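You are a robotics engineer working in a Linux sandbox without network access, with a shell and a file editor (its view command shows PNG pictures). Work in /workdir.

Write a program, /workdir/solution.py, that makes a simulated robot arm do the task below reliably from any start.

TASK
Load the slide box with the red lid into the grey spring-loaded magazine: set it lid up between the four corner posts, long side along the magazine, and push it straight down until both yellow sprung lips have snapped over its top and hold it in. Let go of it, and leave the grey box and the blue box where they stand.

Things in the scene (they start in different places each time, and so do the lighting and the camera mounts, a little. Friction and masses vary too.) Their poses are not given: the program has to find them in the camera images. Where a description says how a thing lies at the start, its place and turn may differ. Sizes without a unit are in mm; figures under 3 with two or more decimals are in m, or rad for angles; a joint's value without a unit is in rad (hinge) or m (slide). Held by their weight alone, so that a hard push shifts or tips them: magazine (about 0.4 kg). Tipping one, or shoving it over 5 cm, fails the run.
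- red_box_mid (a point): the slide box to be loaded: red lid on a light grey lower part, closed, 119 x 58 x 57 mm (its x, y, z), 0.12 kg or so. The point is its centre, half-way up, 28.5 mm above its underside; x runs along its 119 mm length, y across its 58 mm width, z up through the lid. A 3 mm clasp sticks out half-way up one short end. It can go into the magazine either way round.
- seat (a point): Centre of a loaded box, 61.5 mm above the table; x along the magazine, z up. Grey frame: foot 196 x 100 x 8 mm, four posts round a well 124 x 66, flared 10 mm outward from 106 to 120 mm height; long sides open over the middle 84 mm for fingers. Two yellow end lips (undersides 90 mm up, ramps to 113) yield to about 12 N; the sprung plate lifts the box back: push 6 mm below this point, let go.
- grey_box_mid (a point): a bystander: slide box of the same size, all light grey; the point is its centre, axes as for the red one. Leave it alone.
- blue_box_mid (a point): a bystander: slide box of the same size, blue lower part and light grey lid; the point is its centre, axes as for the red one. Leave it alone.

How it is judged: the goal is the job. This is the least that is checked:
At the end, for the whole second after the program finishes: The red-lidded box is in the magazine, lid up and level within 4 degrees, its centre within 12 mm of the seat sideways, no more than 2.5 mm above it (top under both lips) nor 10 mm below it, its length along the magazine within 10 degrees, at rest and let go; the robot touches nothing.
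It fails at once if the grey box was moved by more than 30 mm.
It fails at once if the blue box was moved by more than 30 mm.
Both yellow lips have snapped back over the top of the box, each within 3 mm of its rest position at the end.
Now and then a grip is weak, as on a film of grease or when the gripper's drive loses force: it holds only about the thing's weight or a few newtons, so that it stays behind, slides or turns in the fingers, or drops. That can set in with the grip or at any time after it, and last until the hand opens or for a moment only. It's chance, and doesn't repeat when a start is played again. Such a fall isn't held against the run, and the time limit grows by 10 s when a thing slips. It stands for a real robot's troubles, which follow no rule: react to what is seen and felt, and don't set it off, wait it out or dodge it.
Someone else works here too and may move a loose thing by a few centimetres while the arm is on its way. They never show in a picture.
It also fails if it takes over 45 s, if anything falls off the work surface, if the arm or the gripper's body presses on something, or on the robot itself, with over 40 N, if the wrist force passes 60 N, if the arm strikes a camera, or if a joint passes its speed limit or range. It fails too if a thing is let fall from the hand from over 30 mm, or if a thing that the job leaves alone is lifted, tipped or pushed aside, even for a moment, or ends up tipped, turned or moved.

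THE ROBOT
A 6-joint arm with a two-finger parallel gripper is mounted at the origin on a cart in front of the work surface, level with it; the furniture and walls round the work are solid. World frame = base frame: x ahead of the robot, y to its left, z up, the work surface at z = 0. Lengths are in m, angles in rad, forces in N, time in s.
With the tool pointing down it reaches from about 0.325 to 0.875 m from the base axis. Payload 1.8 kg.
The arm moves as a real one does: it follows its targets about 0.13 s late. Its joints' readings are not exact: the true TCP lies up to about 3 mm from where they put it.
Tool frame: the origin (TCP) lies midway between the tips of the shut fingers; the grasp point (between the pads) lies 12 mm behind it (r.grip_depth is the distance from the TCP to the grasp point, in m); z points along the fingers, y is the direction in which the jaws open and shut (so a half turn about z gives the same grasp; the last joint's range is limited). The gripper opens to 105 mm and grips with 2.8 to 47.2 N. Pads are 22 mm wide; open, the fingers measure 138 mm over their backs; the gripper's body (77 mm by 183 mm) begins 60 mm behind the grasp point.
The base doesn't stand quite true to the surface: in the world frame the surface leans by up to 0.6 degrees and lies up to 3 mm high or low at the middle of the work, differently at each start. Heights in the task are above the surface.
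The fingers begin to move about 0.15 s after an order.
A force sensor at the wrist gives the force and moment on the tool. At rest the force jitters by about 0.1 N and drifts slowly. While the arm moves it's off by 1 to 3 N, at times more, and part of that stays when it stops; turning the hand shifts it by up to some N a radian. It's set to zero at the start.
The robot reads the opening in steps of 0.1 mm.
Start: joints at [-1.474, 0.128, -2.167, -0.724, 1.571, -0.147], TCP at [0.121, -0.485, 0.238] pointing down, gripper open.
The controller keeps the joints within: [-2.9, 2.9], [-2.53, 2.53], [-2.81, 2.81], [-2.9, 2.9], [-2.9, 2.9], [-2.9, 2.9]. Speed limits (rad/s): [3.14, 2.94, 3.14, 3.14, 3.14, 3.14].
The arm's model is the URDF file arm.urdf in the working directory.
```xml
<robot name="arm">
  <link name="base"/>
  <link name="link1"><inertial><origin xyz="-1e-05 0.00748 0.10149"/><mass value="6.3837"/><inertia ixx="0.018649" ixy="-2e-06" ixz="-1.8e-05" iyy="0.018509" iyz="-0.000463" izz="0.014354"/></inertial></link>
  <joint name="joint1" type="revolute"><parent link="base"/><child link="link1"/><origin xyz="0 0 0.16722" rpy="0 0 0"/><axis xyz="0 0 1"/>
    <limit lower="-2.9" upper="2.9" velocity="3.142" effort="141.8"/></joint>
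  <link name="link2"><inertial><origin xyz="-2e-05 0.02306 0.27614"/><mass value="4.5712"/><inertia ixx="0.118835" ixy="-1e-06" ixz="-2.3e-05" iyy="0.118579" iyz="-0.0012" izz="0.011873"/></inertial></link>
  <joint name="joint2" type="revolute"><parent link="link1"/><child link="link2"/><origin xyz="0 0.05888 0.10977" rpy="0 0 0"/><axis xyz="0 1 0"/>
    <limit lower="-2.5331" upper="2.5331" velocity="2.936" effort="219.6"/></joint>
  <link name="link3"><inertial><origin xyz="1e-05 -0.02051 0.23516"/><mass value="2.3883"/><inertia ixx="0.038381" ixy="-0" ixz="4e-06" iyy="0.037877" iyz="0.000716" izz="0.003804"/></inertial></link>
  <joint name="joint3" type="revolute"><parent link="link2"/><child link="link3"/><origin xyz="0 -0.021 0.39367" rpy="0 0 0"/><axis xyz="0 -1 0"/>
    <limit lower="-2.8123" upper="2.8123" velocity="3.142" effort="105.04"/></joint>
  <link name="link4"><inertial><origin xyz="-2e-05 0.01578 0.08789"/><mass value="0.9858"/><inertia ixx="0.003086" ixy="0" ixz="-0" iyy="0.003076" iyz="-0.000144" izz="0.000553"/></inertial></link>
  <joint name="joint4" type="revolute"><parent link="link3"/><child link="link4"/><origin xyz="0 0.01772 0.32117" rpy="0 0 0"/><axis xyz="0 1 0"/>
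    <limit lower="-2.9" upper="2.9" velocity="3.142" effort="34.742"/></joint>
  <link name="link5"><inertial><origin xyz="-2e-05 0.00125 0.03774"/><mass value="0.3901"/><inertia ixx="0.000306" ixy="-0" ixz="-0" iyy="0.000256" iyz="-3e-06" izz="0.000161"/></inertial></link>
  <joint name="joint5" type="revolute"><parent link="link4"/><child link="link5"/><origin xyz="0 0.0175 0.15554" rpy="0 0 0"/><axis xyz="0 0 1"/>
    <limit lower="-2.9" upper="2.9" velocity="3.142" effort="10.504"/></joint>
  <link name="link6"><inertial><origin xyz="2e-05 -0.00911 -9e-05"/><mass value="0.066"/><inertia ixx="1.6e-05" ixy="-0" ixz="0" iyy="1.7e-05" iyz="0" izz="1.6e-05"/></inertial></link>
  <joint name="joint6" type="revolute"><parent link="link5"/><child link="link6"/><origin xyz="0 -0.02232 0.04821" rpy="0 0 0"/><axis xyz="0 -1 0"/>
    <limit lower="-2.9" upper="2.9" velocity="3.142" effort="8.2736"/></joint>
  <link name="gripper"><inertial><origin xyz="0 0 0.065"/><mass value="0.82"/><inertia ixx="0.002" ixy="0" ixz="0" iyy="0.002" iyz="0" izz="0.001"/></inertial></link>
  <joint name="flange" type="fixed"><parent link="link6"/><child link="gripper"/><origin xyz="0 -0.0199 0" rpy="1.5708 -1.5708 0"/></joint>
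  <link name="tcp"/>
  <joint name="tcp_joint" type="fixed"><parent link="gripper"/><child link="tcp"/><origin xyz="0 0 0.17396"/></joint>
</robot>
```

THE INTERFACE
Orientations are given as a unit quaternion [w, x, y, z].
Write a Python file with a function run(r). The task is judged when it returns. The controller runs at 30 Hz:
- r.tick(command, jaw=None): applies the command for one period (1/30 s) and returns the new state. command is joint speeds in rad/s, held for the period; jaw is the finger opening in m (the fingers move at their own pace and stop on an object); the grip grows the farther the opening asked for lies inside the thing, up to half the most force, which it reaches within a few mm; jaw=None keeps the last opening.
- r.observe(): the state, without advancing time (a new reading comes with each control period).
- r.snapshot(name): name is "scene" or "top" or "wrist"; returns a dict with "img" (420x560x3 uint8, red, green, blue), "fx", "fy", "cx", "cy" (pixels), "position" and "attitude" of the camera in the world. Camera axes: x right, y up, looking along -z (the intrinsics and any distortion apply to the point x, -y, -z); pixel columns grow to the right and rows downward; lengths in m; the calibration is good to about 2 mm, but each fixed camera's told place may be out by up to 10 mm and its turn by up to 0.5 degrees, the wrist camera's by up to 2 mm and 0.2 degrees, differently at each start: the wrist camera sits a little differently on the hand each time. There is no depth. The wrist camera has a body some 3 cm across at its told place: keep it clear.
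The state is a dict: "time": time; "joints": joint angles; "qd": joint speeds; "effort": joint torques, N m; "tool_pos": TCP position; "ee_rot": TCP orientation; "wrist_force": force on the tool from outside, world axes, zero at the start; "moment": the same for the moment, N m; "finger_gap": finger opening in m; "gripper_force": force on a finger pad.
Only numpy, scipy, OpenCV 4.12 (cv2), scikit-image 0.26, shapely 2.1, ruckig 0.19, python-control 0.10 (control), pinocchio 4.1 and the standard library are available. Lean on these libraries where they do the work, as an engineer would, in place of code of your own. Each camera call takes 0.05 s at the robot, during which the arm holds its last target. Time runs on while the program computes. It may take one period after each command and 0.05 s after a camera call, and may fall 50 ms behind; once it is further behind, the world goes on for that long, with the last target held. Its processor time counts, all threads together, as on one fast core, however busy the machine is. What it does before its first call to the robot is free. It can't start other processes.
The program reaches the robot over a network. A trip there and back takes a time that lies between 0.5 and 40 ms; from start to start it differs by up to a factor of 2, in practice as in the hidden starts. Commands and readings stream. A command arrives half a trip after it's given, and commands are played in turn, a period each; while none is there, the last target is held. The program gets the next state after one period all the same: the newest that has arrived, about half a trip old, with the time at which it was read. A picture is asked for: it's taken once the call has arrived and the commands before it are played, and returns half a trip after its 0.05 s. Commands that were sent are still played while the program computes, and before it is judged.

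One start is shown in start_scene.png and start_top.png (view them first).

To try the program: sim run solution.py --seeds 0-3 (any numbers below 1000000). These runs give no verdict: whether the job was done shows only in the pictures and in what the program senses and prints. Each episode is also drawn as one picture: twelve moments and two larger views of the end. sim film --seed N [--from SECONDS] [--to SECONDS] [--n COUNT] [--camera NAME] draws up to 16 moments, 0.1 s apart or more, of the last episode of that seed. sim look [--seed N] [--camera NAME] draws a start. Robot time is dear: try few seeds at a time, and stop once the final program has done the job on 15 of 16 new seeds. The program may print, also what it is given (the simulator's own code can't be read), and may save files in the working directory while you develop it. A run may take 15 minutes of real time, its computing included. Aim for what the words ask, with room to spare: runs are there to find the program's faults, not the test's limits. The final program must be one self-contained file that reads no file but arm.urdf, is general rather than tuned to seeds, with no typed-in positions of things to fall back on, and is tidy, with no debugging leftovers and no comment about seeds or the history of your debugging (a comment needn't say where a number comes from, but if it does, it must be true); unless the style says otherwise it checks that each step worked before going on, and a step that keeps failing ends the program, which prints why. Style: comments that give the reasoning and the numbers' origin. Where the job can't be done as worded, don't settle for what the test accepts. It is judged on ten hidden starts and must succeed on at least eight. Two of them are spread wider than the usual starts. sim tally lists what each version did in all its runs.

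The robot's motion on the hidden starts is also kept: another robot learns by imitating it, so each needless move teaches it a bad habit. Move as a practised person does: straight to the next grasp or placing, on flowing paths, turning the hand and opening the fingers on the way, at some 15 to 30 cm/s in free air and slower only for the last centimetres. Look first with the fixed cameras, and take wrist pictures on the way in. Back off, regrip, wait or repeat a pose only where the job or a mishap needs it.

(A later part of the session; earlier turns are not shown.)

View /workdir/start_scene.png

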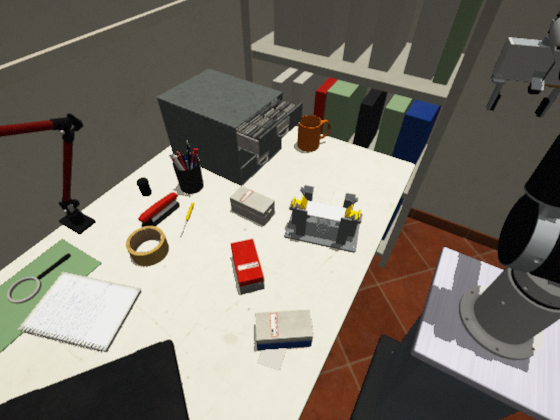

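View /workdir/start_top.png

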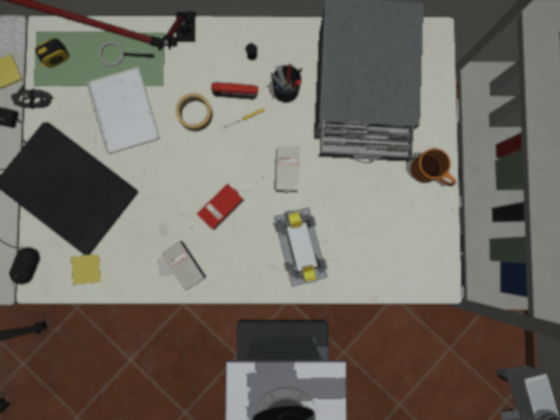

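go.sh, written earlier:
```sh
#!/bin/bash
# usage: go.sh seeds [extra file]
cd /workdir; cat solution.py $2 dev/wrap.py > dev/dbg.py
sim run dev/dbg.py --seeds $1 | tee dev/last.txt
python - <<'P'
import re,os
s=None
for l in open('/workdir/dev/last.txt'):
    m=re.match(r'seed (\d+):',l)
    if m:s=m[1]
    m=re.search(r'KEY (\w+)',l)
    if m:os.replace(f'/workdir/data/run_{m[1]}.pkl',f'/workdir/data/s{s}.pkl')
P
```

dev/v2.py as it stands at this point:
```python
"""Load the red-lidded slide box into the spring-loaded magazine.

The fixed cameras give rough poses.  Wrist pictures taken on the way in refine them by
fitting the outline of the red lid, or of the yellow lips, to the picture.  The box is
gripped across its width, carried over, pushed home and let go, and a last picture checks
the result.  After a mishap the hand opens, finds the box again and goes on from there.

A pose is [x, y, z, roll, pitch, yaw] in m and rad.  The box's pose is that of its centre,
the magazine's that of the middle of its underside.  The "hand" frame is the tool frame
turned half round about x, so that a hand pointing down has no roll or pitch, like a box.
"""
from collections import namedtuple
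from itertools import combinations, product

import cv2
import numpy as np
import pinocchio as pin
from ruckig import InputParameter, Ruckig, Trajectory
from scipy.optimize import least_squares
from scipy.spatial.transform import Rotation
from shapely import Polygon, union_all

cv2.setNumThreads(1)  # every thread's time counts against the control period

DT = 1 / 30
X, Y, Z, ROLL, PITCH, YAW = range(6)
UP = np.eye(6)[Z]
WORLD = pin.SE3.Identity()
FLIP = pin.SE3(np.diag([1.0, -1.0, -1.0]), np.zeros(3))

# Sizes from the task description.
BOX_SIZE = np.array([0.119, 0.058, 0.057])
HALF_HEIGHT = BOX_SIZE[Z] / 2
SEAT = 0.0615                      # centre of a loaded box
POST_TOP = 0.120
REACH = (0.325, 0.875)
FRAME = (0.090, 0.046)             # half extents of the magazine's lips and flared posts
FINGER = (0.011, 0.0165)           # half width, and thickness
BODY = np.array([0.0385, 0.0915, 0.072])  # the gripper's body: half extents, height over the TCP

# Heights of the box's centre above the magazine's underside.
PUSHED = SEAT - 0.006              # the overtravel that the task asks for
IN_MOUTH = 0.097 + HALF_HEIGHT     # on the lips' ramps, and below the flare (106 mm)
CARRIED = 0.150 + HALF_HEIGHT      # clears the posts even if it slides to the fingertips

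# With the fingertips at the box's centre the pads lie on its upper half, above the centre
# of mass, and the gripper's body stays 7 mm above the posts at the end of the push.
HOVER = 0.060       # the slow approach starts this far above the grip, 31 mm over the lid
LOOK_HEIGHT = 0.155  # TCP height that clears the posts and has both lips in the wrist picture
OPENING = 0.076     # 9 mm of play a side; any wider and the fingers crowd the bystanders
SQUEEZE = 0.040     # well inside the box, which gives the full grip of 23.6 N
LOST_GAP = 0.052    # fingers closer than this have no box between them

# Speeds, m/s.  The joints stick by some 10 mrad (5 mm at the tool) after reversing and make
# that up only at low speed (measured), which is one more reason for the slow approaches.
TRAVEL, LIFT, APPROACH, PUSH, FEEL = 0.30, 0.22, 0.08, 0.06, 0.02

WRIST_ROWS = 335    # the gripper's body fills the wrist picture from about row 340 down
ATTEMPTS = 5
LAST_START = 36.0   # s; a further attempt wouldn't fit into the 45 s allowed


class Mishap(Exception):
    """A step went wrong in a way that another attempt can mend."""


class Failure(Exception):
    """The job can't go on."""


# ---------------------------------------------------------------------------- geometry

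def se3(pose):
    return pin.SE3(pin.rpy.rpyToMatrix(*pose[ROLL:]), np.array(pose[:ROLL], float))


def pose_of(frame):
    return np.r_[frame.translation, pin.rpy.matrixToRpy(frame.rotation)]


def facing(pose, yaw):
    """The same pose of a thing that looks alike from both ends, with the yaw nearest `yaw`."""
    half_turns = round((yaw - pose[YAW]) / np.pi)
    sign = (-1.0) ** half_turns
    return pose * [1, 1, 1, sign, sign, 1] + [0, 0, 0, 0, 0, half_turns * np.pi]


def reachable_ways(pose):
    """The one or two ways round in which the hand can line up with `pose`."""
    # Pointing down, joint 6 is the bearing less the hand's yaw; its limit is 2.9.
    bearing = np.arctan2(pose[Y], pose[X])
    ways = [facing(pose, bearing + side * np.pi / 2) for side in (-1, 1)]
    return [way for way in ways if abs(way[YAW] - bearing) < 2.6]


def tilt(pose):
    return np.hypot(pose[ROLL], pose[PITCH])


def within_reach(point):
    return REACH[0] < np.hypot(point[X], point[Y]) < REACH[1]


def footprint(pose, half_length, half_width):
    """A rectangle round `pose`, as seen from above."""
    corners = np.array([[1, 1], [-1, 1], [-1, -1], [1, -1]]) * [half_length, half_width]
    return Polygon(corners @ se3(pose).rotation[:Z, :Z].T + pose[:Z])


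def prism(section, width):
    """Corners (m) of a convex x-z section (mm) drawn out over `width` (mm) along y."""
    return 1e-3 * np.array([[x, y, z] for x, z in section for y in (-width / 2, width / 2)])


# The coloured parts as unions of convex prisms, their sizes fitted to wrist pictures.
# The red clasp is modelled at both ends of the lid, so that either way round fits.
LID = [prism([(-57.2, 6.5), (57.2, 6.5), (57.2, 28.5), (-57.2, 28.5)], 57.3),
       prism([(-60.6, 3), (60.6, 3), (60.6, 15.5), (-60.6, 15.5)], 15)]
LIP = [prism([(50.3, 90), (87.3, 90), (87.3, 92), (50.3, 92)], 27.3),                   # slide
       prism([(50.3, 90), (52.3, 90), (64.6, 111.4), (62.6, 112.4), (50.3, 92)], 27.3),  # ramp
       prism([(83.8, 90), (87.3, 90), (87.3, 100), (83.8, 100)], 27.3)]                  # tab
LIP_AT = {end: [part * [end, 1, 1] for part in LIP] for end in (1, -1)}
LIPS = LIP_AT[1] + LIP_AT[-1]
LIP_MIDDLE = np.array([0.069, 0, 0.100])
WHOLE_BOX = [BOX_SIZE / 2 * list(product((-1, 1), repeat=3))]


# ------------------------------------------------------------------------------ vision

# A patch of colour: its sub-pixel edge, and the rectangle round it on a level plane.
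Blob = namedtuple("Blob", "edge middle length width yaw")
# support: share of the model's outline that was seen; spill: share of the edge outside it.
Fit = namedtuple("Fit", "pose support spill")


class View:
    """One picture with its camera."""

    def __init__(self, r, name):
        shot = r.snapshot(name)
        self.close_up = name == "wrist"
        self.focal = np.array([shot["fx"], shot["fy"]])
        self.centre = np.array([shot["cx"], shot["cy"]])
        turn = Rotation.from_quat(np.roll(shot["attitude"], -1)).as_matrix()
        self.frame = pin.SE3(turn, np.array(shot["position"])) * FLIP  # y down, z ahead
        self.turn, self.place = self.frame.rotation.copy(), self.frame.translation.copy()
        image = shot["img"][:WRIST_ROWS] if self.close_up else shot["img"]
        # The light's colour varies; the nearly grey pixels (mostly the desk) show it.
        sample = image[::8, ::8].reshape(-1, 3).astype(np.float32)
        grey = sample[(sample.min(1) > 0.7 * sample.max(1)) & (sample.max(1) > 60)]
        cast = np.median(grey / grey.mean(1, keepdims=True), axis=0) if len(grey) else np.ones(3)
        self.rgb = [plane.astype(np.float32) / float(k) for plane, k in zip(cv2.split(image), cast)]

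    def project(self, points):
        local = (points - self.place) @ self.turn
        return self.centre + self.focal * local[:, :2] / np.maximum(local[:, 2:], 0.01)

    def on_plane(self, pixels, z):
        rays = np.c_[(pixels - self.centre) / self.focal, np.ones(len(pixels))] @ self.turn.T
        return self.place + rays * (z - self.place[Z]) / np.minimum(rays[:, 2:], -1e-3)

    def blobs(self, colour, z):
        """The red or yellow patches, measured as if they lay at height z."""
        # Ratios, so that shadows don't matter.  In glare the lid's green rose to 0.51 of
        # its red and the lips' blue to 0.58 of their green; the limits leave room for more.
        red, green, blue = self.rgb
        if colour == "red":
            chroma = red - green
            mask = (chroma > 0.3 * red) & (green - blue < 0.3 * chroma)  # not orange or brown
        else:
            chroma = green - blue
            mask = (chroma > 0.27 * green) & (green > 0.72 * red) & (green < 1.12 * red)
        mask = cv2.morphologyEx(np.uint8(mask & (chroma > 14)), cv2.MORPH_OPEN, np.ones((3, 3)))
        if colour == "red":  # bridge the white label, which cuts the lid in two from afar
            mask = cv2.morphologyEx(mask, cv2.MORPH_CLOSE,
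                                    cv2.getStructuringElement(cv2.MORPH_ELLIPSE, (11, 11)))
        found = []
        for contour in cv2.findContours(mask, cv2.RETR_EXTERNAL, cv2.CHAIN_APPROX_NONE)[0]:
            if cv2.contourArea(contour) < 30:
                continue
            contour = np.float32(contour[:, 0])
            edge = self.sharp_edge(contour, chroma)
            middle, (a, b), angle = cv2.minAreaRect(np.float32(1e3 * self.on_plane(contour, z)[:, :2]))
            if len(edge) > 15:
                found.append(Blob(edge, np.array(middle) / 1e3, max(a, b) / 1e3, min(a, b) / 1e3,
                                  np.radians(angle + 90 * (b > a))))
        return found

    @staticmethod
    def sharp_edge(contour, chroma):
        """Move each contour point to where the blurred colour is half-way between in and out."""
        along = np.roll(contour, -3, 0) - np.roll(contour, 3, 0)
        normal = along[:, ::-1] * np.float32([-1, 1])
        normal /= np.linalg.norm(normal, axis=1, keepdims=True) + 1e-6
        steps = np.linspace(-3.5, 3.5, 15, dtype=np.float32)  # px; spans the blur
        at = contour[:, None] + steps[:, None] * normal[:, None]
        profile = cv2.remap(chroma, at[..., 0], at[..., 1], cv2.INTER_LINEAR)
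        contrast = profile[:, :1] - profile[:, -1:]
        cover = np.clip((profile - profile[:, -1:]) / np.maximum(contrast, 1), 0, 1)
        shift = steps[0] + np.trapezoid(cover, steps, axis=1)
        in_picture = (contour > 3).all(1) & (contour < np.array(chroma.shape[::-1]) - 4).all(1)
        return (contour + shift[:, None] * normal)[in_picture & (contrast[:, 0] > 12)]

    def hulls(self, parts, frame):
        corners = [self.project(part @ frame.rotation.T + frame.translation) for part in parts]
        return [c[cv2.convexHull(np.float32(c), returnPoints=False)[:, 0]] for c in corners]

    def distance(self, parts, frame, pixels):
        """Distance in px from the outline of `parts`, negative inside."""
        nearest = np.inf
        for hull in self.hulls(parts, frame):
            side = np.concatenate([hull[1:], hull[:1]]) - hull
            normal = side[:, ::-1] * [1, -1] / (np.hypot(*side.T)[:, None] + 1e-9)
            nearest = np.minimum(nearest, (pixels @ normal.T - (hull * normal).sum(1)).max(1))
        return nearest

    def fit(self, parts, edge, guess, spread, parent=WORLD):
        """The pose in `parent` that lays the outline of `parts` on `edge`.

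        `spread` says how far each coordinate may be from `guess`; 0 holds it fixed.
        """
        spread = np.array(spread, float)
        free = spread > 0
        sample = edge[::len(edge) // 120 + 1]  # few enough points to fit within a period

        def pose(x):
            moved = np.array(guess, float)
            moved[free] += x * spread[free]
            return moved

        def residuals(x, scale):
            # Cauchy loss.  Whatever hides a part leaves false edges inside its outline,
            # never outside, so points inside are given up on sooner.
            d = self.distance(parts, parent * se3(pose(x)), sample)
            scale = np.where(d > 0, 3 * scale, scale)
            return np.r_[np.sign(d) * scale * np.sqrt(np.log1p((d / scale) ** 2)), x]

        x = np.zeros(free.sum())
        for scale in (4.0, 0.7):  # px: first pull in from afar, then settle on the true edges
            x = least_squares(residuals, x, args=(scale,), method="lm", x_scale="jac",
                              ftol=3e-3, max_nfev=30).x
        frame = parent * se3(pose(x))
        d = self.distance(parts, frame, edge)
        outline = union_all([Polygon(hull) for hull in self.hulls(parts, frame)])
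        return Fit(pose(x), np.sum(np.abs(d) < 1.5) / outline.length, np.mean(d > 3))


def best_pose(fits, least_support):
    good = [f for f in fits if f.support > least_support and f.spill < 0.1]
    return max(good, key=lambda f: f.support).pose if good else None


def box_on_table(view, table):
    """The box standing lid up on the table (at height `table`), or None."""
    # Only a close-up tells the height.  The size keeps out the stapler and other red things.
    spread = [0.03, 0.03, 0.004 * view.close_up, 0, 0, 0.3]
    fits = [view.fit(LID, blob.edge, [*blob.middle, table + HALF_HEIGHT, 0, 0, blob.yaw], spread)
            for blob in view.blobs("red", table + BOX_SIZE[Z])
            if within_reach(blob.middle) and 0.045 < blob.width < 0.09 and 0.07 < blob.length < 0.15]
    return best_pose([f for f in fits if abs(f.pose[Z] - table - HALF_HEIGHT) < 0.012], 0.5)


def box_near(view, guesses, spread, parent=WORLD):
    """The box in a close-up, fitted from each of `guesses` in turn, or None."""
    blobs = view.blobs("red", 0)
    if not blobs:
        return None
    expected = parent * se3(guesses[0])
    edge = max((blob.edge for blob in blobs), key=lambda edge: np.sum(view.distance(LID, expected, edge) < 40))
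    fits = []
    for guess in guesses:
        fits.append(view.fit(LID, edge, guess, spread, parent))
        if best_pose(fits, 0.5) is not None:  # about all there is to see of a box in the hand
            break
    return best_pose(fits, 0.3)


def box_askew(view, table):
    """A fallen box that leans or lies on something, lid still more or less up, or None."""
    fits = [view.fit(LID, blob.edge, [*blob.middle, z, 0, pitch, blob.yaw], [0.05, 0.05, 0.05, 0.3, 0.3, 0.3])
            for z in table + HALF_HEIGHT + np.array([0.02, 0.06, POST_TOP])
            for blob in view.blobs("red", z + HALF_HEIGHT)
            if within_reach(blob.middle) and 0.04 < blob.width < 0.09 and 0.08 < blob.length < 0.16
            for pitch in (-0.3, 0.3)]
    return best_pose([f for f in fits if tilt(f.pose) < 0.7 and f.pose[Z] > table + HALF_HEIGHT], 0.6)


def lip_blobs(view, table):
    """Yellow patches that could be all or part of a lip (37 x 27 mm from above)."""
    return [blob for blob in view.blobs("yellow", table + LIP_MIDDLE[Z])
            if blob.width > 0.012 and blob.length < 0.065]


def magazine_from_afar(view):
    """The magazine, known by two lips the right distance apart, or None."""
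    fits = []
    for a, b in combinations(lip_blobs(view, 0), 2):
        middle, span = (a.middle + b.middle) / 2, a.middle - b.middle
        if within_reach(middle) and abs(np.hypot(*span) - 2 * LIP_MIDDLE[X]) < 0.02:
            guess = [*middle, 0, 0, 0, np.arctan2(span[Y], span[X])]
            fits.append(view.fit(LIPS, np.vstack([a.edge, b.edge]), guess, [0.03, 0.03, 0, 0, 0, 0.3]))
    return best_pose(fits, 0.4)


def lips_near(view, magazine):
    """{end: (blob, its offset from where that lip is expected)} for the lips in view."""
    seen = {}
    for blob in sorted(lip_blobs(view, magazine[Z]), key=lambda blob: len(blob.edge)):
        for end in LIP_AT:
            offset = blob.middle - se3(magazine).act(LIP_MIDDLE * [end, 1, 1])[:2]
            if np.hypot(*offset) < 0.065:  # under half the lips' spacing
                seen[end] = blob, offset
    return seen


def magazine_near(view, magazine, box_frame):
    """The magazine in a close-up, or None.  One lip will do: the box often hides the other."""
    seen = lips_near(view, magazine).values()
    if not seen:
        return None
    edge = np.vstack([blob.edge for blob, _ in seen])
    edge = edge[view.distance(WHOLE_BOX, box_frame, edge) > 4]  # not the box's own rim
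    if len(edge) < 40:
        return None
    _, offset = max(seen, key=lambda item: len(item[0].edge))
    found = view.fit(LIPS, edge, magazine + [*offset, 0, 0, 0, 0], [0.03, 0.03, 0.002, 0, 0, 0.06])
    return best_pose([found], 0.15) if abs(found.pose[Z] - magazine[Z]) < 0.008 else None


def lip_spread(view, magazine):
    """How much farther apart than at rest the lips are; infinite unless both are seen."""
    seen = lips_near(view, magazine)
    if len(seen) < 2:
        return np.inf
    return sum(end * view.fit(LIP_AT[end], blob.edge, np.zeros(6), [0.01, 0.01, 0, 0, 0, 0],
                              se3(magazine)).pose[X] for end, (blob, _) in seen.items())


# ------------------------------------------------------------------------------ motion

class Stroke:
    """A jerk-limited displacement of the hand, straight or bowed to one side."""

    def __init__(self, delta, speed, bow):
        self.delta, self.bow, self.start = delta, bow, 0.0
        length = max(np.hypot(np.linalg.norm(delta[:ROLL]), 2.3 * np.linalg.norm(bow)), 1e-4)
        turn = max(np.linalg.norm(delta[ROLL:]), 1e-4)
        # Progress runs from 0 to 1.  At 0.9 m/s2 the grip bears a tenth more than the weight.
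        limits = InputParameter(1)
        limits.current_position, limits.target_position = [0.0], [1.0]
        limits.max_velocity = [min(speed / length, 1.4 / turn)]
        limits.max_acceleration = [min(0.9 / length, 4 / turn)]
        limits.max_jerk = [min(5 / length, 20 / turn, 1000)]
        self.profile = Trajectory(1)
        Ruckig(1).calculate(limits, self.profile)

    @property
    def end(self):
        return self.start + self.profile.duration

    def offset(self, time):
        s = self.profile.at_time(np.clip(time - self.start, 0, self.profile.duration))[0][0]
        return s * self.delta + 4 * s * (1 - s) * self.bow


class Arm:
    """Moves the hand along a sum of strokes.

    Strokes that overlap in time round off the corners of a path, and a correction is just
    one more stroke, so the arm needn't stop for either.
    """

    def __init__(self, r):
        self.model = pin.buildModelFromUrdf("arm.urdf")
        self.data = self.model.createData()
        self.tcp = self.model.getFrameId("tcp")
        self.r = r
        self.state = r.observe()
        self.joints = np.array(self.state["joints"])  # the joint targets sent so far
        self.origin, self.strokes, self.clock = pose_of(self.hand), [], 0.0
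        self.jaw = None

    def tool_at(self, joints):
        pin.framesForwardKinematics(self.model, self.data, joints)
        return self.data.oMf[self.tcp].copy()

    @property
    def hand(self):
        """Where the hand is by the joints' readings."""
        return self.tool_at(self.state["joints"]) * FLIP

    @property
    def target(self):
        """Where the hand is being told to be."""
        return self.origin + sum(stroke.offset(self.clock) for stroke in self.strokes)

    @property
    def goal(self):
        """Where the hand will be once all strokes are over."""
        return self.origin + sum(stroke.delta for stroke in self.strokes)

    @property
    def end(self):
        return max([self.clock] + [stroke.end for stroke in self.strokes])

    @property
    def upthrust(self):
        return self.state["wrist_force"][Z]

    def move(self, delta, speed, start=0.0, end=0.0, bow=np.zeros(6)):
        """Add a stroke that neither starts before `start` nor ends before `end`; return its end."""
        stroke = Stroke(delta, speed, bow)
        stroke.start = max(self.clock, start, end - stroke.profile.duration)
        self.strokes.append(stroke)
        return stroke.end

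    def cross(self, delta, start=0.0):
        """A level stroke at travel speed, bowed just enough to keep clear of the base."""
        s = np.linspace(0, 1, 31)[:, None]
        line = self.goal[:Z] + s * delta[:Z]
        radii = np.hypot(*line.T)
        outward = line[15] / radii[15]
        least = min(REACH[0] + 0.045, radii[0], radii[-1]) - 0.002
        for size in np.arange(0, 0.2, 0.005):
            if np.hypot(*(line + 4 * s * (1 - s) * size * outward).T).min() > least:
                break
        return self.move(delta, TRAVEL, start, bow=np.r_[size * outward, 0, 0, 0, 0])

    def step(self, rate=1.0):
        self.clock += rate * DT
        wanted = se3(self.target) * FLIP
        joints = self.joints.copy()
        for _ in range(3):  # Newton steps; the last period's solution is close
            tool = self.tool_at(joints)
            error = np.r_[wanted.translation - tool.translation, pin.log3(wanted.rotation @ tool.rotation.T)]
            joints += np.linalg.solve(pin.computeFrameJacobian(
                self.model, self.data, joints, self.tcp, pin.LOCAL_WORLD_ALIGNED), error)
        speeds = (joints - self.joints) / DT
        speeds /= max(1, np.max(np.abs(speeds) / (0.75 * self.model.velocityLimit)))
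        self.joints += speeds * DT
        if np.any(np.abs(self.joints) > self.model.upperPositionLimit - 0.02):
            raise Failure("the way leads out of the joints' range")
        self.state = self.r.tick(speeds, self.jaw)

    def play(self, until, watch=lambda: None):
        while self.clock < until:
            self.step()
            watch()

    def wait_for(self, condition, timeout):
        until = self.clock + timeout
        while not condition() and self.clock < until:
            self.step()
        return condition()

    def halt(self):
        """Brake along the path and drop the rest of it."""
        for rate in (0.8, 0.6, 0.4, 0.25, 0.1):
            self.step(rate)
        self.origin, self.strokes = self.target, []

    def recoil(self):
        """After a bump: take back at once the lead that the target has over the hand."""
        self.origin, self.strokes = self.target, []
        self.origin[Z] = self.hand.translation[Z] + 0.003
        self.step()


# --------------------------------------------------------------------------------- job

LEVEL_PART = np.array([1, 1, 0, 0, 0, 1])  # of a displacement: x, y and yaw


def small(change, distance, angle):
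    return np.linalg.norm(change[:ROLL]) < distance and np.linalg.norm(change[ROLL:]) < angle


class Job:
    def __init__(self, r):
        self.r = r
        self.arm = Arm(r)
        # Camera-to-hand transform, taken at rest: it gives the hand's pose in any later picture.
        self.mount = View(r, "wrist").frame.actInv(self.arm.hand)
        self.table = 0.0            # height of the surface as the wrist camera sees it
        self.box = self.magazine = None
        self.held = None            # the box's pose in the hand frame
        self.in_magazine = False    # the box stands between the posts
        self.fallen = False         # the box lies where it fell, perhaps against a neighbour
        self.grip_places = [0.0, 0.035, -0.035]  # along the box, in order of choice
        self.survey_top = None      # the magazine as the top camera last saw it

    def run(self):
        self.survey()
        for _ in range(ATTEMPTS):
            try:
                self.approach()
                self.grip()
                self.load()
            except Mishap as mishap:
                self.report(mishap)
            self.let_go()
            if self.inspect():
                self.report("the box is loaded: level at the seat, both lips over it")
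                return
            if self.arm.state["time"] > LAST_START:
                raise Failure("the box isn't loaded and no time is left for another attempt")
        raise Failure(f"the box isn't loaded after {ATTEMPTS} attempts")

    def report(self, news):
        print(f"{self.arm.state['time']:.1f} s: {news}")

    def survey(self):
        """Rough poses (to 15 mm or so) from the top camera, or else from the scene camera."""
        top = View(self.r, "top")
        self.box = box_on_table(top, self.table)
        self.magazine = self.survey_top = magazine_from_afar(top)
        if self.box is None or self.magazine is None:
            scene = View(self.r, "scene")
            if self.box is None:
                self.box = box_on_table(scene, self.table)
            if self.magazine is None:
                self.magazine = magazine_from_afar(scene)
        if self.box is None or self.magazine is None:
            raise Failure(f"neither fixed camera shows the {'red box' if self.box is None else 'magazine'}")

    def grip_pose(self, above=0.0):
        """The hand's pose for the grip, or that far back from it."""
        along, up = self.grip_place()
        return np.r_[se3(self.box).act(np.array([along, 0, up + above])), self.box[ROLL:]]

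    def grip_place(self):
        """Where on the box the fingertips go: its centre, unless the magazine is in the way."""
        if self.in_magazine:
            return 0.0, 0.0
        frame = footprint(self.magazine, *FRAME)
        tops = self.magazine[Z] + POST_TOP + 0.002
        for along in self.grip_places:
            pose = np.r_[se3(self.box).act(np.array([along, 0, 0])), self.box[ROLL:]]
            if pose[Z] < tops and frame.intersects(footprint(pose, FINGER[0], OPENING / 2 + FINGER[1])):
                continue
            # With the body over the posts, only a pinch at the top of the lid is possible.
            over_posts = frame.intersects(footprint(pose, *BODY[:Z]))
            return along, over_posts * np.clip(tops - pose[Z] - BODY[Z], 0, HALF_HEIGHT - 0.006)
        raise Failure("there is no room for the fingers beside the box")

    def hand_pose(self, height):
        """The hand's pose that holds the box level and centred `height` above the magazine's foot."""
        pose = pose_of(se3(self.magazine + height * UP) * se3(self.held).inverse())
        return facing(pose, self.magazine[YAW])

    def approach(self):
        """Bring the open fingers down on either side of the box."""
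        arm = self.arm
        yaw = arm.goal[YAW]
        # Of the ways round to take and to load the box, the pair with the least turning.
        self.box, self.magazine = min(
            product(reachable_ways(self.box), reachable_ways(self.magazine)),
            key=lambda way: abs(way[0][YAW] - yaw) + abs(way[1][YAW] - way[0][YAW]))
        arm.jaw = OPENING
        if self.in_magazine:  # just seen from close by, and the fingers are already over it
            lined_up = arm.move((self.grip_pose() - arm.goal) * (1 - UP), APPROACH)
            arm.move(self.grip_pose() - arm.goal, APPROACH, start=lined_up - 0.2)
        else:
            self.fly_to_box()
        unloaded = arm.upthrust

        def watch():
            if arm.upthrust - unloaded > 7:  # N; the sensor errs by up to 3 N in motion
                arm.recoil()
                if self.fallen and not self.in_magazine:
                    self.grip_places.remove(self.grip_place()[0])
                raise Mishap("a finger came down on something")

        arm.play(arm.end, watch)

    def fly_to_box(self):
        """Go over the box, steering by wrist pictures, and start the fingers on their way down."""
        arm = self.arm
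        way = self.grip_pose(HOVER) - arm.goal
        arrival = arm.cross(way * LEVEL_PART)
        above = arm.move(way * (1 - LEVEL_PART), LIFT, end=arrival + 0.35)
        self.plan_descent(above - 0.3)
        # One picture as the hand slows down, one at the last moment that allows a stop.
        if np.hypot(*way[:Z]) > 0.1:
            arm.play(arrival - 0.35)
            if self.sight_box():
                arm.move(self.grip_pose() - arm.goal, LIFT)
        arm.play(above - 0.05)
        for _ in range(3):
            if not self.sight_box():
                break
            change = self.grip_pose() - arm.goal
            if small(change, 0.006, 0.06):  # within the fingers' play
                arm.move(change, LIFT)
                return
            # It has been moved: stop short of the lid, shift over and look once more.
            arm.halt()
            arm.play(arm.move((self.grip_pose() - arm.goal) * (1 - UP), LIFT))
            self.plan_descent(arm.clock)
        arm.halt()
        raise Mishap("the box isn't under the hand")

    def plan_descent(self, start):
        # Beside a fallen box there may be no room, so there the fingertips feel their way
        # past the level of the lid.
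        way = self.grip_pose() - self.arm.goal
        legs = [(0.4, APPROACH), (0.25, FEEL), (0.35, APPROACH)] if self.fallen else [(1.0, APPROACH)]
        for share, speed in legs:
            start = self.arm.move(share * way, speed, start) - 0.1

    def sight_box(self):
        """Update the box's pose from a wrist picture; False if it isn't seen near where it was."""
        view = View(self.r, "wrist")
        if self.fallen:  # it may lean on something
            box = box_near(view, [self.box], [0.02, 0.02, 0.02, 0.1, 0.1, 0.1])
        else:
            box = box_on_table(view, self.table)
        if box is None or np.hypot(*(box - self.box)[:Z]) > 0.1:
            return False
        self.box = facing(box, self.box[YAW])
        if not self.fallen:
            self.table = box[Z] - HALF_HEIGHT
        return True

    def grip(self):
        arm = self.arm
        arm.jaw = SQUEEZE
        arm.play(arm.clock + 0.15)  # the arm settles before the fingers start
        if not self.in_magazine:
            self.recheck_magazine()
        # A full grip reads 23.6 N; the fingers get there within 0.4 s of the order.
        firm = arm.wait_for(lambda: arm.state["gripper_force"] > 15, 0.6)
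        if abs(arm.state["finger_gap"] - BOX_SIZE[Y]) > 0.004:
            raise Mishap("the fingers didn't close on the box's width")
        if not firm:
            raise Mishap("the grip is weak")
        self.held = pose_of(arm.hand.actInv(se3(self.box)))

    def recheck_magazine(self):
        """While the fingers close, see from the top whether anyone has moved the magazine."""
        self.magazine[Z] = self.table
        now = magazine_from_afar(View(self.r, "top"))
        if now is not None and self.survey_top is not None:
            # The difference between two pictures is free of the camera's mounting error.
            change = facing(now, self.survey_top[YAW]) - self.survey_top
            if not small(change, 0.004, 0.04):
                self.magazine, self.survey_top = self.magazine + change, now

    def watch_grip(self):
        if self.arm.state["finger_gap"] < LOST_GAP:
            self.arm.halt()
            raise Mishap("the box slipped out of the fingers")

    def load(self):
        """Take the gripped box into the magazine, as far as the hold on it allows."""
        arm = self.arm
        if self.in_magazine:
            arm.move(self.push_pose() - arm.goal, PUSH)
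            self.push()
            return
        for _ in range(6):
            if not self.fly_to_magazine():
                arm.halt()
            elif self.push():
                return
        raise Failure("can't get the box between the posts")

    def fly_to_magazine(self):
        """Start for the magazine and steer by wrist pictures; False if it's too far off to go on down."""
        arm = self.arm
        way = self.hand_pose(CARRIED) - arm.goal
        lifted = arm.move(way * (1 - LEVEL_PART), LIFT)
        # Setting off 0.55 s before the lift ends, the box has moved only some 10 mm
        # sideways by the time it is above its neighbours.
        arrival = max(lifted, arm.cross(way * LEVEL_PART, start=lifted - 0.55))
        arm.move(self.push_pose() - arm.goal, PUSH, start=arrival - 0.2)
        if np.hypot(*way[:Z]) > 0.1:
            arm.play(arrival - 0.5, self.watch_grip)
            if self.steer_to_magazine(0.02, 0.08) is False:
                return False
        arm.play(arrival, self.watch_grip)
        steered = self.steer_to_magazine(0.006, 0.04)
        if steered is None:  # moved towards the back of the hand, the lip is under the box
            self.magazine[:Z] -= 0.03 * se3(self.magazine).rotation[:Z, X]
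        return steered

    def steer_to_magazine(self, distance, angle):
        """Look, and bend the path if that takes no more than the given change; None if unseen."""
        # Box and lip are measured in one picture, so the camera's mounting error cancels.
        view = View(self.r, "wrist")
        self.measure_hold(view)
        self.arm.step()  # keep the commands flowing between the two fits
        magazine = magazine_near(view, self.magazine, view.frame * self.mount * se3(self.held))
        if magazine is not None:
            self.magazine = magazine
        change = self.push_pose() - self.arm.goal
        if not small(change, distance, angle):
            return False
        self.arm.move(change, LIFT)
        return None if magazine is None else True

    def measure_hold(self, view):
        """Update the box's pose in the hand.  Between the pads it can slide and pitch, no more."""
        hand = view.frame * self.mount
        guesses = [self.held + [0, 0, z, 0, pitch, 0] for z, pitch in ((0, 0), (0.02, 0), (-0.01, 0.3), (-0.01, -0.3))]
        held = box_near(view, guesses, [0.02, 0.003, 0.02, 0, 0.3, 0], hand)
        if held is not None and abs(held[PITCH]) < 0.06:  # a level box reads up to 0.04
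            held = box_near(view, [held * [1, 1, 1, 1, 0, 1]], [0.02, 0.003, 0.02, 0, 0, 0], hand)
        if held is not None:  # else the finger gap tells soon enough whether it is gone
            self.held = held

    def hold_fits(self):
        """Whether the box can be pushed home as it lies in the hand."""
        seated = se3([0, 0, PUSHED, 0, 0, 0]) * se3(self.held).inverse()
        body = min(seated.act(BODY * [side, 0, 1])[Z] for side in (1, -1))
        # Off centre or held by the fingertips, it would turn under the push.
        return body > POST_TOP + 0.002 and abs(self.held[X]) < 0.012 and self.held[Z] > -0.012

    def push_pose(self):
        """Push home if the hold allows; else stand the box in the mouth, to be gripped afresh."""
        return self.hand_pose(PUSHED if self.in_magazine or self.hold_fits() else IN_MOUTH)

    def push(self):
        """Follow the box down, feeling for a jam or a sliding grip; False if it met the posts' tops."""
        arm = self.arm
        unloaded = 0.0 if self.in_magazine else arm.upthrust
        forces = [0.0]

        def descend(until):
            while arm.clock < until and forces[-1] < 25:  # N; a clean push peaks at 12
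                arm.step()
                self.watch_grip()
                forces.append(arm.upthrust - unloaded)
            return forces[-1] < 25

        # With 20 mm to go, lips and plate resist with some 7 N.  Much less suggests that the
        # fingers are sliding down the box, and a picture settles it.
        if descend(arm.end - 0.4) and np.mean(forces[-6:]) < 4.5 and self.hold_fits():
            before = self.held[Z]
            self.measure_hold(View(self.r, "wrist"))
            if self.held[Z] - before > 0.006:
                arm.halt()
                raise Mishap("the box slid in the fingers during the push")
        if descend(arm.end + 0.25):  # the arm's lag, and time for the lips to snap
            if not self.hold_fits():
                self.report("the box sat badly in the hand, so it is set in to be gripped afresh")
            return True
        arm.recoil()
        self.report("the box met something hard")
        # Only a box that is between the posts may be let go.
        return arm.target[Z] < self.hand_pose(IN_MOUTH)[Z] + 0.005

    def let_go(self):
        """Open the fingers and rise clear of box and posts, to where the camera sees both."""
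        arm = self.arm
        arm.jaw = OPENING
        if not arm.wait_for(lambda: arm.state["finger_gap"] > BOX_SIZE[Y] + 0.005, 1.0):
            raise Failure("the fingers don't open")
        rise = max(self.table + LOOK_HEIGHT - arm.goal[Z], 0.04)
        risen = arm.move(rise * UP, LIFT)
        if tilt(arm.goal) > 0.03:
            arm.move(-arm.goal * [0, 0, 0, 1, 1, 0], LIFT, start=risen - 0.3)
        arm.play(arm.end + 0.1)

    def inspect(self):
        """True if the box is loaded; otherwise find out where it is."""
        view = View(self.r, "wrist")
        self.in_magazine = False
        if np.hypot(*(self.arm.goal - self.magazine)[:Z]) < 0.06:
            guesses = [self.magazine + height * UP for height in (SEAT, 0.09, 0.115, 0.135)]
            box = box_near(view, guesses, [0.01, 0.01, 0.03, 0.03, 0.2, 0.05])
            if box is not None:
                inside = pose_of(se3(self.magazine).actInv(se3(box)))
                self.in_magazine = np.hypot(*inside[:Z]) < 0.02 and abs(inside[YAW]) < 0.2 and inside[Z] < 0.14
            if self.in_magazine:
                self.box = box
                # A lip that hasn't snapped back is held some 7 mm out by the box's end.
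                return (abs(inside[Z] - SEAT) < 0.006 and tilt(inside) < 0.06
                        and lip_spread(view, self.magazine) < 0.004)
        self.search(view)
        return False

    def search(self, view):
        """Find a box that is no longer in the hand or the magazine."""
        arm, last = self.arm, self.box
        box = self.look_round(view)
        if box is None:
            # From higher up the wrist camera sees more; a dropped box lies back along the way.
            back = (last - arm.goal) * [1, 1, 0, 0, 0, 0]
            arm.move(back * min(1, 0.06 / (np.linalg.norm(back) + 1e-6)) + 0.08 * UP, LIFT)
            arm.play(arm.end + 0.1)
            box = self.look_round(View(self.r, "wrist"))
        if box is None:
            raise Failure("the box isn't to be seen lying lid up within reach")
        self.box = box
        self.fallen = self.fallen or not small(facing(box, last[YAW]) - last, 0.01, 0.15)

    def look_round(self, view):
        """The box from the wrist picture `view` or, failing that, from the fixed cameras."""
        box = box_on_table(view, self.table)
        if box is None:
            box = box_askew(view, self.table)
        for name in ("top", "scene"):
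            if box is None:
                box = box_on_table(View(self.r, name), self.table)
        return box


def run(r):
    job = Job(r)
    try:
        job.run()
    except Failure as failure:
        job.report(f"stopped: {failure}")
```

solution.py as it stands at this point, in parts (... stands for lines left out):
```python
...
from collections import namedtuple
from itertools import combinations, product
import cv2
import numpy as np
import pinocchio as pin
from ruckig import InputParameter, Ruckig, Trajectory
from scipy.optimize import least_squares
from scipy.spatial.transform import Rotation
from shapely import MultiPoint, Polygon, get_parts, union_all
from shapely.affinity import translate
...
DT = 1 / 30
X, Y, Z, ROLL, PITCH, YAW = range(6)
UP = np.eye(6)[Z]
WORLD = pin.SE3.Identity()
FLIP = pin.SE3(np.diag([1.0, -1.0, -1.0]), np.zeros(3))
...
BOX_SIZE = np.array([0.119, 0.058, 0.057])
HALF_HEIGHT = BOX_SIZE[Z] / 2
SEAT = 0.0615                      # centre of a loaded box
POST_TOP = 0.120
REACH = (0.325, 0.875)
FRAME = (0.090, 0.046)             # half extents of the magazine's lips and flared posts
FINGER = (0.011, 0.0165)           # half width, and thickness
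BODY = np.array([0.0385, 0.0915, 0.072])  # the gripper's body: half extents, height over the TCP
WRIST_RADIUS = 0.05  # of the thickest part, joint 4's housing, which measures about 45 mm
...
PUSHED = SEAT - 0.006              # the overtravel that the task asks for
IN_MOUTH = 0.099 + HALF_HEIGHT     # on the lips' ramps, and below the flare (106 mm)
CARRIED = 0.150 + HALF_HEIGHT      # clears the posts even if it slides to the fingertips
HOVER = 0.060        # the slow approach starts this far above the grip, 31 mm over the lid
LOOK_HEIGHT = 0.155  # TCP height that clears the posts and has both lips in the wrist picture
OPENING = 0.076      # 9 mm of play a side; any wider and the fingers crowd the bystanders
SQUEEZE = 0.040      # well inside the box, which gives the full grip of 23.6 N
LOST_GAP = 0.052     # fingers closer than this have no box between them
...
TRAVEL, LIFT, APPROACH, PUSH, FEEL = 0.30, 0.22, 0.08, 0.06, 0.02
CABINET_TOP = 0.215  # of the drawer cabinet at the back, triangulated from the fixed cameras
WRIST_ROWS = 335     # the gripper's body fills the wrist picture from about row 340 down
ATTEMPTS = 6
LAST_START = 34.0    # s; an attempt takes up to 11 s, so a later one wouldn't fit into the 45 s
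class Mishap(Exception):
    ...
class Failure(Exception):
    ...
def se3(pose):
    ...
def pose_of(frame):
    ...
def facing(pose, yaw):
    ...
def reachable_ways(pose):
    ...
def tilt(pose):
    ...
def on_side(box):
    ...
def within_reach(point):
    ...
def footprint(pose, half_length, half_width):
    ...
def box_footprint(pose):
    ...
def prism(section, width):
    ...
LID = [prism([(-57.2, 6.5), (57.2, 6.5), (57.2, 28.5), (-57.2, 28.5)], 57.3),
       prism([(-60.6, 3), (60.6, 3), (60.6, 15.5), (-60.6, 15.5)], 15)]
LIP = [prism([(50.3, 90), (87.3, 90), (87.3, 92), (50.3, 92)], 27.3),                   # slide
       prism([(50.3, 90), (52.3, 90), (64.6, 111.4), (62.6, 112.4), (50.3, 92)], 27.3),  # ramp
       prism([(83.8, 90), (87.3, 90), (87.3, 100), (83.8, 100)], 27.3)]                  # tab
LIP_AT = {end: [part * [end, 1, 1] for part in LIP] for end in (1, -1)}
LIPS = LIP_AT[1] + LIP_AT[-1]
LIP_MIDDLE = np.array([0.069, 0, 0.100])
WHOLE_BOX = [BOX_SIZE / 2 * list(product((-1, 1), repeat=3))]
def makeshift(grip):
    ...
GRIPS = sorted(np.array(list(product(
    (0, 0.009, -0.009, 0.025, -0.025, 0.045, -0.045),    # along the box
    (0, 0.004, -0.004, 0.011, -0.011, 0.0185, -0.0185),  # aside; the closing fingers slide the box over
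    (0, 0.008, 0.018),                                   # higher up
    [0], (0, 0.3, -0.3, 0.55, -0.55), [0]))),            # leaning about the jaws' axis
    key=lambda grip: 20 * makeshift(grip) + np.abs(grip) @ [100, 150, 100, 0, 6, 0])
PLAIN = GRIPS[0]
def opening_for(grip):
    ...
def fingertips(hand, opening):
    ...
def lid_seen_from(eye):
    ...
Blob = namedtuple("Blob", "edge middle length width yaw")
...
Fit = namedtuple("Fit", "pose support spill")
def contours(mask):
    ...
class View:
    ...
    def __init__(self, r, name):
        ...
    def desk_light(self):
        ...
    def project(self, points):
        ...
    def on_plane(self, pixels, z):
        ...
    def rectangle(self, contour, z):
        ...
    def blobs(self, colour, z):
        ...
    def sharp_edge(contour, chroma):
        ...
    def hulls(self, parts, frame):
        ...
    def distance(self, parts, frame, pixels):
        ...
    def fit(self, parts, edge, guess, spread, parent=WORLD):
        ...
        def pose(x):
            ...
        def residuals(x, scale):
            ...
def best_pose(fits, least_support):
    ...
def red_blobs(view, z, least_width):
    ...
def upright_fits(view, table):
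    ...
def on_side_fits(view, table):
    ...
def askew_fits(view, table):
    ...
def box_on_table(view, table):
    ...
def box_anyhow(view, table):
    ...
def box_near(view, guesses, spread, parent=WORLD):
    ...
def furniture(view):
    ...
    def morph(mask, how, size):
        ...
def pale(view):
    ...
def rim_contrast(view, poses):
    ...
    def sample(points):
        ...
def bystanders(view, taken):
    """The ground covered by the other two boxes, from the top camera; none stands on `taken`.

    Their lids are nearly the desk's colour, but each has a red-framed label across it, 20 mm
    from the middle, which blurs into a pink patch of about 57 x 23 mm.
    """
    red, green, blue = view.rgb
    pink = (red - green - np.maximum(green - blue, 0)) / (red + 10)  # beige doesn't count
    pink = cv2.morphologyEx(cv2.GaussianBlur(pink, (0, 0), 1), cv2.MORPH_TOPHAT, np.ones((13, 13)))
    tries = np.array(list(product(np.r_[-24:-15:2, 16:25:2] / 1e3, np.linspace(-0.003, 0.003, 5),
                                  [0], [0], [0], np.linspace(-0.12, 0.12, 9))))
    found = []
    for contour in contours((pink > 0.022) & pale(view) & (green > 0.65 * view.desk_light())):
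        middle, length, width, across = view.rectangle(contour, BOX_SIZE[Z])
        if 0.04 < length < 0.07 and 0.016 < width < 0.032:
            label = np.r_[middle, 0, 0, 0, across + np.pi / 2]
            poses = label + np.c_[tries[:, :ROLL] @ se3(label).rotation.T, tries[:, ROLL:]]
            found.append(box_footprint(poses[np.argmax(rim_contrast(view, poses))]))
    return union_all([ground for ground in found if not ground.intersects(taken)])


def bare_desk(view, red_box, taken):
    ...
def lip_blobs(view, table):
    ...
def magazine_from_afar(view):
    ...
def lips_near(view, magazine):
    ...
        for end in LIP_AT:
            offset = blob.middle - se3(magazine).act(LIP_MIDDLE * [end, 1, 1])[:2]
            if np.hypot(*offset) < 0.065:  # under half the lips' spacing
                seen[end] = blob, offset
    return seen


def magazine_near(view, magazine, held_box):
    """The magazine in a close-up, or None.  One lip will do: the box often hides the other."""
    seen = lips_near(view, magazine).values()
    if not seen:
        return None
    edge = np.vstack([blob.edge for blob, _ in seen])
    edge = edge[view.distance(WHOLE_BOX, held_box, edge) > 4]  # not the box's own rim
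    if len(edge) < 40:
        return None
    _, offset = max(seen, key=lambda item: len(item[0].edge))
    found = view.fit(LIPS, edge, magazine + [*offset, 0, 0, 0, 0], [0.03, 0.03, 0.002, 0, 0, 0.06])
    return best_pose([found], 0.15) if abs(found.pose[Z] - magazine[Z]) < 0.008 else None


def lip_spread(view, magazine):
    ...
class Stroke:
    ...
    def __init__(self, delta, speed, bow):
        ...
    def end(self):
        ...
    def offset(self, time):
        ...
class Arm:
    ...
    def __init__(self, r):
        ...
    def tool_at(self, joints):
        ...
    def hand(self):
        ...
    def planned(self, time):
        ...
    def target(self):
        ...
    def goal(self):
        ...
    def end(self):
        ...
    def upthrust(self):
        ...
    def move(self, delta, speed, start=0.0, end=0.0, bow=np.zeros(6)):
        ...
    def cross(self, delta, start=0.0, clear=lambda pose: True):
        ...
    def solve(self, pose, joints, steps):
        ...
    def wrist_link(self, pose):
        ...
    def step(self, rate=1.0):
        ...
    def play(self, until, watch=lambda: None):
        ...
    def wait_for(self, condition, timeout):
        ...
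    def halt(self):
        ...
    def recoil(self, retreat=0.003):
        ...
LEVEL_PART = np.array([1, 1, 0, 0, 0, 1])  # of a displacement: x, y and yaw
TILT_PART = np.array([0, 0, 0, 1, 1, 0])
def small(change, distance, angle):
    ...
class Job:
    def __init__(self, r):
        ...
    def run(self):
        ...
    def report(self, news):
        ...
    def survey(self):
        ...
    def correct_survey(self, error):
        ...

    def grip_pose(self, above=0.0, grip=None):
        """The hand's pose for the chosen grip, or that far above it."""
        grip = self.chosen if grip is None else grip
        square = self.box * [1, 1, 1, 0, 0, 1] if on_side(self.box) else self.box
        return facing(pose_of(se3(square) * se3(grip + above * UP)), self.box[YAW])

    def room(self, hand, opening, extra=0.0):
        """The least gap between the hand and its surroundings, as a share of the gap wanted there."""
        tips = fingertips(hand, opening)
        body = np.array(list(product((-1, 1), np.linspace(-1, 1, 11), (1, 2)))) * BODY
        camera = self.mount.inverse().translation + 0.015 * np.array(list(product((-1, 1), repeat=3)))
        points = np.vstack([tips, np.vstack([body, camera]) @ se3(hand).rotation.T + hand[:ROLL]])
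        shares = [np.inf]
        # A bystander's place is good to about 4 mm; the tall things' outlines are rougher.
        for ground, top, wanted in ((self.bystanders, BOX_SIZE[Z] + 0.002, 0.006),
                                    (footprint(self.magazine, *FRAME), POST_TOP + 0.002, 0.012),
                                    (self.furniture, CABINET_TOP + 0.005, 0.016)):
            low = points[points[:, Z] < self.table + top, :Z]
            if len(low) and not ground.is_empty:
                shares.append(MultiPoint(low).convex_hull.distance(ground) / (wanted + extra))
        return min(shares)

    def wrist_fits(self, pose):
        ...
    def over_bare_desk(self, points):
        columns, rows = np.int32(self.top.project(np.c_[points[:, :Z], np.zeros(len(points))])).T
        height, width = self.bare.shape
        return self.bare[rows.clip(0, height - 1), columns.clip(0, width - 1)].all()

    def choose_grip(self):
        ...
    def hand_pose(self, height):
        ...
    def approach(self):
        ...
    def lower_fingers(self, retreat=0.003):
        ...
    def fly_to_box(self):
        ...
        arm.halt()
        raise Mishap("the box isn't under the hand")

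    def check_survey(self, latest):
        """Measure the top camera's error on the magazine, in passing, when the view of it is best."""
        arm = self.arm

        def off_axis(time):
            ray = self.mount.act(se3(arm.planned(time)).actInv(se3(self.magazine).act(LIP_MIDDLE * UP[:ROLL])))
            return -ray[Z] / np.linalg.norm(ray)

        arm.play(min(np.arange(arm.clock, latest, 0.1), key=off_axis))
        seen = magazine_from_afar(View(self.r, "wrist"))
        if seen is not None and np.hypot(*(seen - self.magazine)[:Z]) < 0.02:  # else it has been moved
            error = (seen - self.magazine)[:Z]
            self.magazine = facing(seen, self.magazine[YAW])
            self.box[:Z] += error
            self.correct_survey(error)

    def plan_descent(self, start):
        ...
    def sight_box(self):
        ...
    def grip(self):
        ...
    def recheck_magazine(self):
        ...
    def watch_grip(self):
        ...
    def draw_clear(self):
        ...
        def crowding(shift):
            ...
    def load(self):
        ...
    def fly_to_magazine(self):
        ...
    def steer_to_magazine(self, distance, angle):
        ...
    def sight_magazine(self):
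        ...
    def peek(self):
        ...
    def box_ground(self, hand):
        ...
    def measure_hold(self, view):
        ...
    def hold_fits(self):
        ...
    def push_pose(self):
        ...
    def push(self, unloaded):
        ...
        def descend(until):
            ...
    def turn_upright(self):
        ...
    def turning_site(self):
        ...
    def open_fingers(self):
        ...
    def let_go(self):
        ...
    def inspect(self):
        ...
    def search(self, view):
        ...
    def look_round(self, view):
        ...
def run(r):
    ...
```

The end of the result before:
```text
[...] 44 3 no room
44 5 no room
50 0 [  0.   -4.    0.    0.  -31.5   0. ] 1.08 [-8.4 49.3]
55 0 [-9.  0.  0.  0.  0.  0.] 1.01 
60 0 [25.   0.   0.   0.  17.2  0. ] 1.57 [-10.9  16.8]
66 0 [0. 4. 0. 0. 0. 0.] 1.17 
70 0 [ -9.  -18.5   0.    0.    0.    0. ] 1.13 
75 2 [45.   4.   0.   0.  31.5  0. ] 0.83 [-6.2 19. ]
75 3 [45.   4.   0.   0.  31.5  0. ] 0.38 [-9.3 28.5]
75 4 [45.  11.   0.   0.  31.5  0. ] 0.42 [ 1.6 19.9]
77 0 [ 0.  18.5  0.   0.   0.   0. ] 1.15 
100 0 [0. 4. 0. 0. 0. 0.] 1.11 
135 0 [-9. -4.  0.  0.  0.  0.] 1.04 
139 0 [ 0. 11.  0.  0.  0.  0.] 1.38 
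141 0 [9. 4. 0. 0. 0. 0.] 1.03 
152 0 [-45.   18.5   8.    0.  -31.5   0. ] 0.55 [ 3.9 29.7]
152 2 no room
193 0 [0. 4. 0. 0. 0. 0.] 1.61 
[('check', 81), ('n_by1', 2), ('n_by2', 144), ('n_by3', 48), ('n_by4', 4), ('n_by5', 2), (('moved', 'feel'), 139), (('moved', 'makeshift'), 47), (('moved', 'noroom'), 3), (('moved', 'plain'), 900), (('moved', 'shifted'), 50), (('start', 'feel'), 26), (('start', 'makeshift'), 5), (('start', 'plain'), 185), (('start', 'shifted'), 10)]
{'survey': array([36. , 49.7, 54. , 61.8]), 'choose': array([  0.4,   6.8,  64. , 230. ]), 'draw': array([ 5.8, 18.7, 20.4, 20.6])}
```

```bash
cd /workdir && python - <<'P'
s=open('solution.py').read()
def rep(a,b):
    global s
    assert s.count(a)==1,a
    s=s.replace(a,b)
rep("if 0.04 < length < 0.07 and 0.016 < width < 0.032:","if within_reach(middle) and 0.04 < length < 0.07 and 0.016 < width < 0.032:")
rep('''        columns, rows = np.int32(self.top.project(np.c_[points[:, :Z], np.zeros(len(points))])).T''',
'''        columns, rows = np.int32(self.top.project(np.c_[points[:, :Z], np.full(len(points), HALF_HEIGHT)])).T''')
rep('''        def off_axis(time):
            ray = self.mount.act(se3(arm.planned(time)).actInv(se3(self.magazine).act(LIP_MIDDLE * UP[:ROLL])))
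            return -ray[Z] / np.linalg.norm(ray)

        arm.play(min(np.arange(arm.clock, latest, 0.1), key=off_axis))
        seen = magazine_from_afar(View(self.r, "wrist"))
''','''        def off_centre(time):  # the arm is 0.13 s late, and the fingers hide the picture's lower part
            mouth = self.magazine[:ROLL] + [0, 0, LIP_MIDDLE[Z]]
            ray = self.mount.act(se3(arm.planned(time - 0.13)).actInv(mouth))
            return np.linalg.norm(ray / np.linalg.norm(ray) - [0, -0.15, 1])

        arm.play(min(np.arange(arm.clock, latest, 0.1), key=off_centre))
        seen = magazine_near(View(self.r, "wrist"), self.magazine, se3(self.box))
''')
rep("            self.magazine = facing(seen, self.magazine[YAW])\n","            self.magazine = seen\n")
rep("def magazine_near(view, magazine, held_box):","def magazine_near(view, magazine, box_frame):")
rep("view.distance(WHOLE_BOX, held_box, edge)","view.distance(WHOLE_BOX, box_frame, edge)")
rep("def room(self, hand, opening, extra=0.0):\n        \"\"\"The least gap between the hand and its surroundings, as a share of the gap wanted there.\"\"\"",
    "def room(self, hand, opening, extra=0.0):\n        \"\"\"The least gap between the hand and its surroundings, as a share of the gap wanted plus `extra`.\"\"\"")
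open('solution.py','w').write(s)
P
python -m pyflakes solution.py; PYTHONPATH=dev:$PYTHONPATH python dev/t16.py | tail -2; dev/go.sh 1000; dev/go.sh 152
```

```text
[('check', 81), ('n_by1', 3), ('n_by2', 188), ('n_by3', 6), ('n_by4', 3), (('moved', 'feel'), 150), (('moved', 'makeshift'), 47), (('moved', 'noroom'), 3), (('moved', 'plain'), 900), (('moved', 'shifted'), 50), (('start', 'feel'), 30), (('start', 'makeshift'), 5), (('start', 'plain'), 185), (('start', 'shifted'), 10)]
{'survey': array([33.7, 50.7, 57.1, 65.1]), 'choose': array([  0.4,   8.4,  64.8, 232.4]), 'draw': array([ 6.3, 19.2, 29.7, 37. ])}
seed 1000: ran (14.94 s, 0.12 s of it while the program computed)
  peaks (forces smoothed over 0.04 s; joint_speed as a share of its limit): {'wrist_N': 9.16, 'joint_speed': 0.29}; upsets: ['red_box was moved 30 mm at 2.5 s']
  printed:
      0.00 box_on_table [504.2 162.4  28.5   0.    0.    2.1] 0.90/0.00
      0.00 magazine_from_afar [474.1 -18.2   0.    0.    0.  162.9] 0.80/0.00
      2.38 magazine_near [466.8 -20.5  -1.4   0.    0.  -16.5] 0.95/0.00
      3.17 box_on_table [484.8 186.5  23.    0.    0.    2.9] 0.85/0.00
      grip [45.  0.  0.  0.  0.  0.] 1.1
      3.91 box_on_table [485.5 185.7  23.9   0.    0.    2.8] 0.54/0.00
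      5.54 magazine_from_afar [474.4 -18.4   0.    0.    0.  162.9] 0.78/0.00
    5.7 s: the box is crowded; drawing it clear
      7.84 magazine_from_afar [474.4 -18.4   0.    0.    0.  162.8] 0.79/0.00
      9.41 box_near [-0.2 -0.4  0.6 -0.   0.5  0. ] 0.57/0.00
      9.41 box_near [-0.1 -0.4  0.4 -0.   0.   0. ] 0.57/0.00
      9.51 magazine_near [467.4 -22.7  -3.5   0.    0.  -16.2] 0.47/0.00
      9.97 box_near [-0.2 -0.3  0.6 -0.   0.8  0. ] 0.57/0.00
      9.97 box_near [-0.1 -0.3  0.2 -0.   0.   0. ] 0.57/0.00
      10.07 magazine_near [466.9 -21.8  -1.6   0.    0.  -16.3] 0.33/0.00
      13.57 box_near [468.5 -22.4  58.7  -0.4  -1.  -16.3] 0.81/0.00
      13.57 lip_spread -0.3 0.50/0.00 0.95/0.00
    13.6 s: the box is loaded: level at the seat, both lips over it
    KEY 60754b35
seed 1000 drawn, picture: /workdir/pics/film_53_1000.png
1 run
seed 152: ran (29.54 s, 0.68 s of it while the program computed)
  peaks (forces smoothed over 0.04 s; joint_speed as a share of its limit): {'wrist_N': 42.01, 'joint_speed': 0.45}; upsets: ['red_box was moved 19 mm at 2.8 s']
  printed:
      0.00 box_on_table [664.   -5.8  28.5   0.    0.   15.5] 0.83/0.00
      0.00 magazine_from_afar [ 450.  -238.5    0.     0.     0.  -177.7] 0.82/0.00
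      grip [-45.   18.5   8.    0.  -31.5   0. ] 0.69
      1.88 magazine_near [ 465.7 -239.9   -0.7    0.     0.     2.6] 0.84/0.00
      3.08 box_on_table [674.2  10.2  23.8   0.    0.   16.2] 0.93/0.00
      grip [25.  18.5  0.   0.  31.5  0. ] 1.16
      5.42 box_on_table [672.9   9.1  25.2   0.    0.   15.9] 0.96/0.00
      7.06 magazine_from_afar [ 450.2 -238.5    0.     0.     0.  -177.7] 0.82/0.00
    7.4 s: the box is crowded; drawing it clear
      9.79 magazine_from_afar [ 450.2 -238.5    0.     0.     0.  -177.7] 0.82/0.00
      11.96 box_near None 0.28/0.00 0.28/0.00 0.28/0.00 0.28/0.00
      12.07 magazine_near [ 466.3 -242.3   -5.6    0.     0.     2.6] 0.51/0.00
      12.53 box_near None 0.28/0.00 0.28/0.00 0.28/0.00 0.28/0.00
      12.68 magazine_near [ 466.8 -240.5   -1.5    0.     0.     2.6] 0.35/0.00
    14.7 s: the box met something hard
      15.85 box_near [ 478.  -242.2  108.5   -0.1   25.     1.7] 0.33/0.00 0.33/0.00 0.32/0.00 0.33/0.00
      19.75 box_near [-59.   -1.   -0.1   0.1  -0.7   0. ] 0.32/0.00 0.16/0.00 0.30/0.00 0.32/0.00
      19.75 box_near [-59.2  -1.    0.4   0.1  -0.    0. ] 0.32/0.00
      19.94 magazine_near [ 459.2 -240.5   -1.2    0.     0.     2.7] 0.51/0.00
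      20.94 box_near [-59.   -1.   -0.1   0.1  -0.6   0. ] 0.32/0.00 0.32/0.00 0.32/0.00 0.32/0.00
      20.94 box_near [-59.2  -1.    0.4   0.1  -0.    0. ] 0.32/0.00
      21.09 magazine_near [ 458.5 -241.2   -2.9    0.     0.     2.9] 0.49/0.00
    22.2 s: the box sat badly in the hand, so it is set in to be gripped afresh
      23.19 box_near [ 459.4 -240.8  123.8    0.1   -1.4    2.6] 0.45/0.00 0.45/0.00 0.45/0.00 0.45/0.00
      28.12 box_near [ 457.8 -244.2   58.6   -0.2   -0.4    2.8] 0.81/0.00
      28.12 lip_spread 0.6 0.50/0.00 0.95/0.00
    28.1 s: the box is loaded: level at the seat, both lips over it
    KEY 4528ef09
seed 152 drawn, picture: /workdir/pics/film_54_152.png
1 run
```

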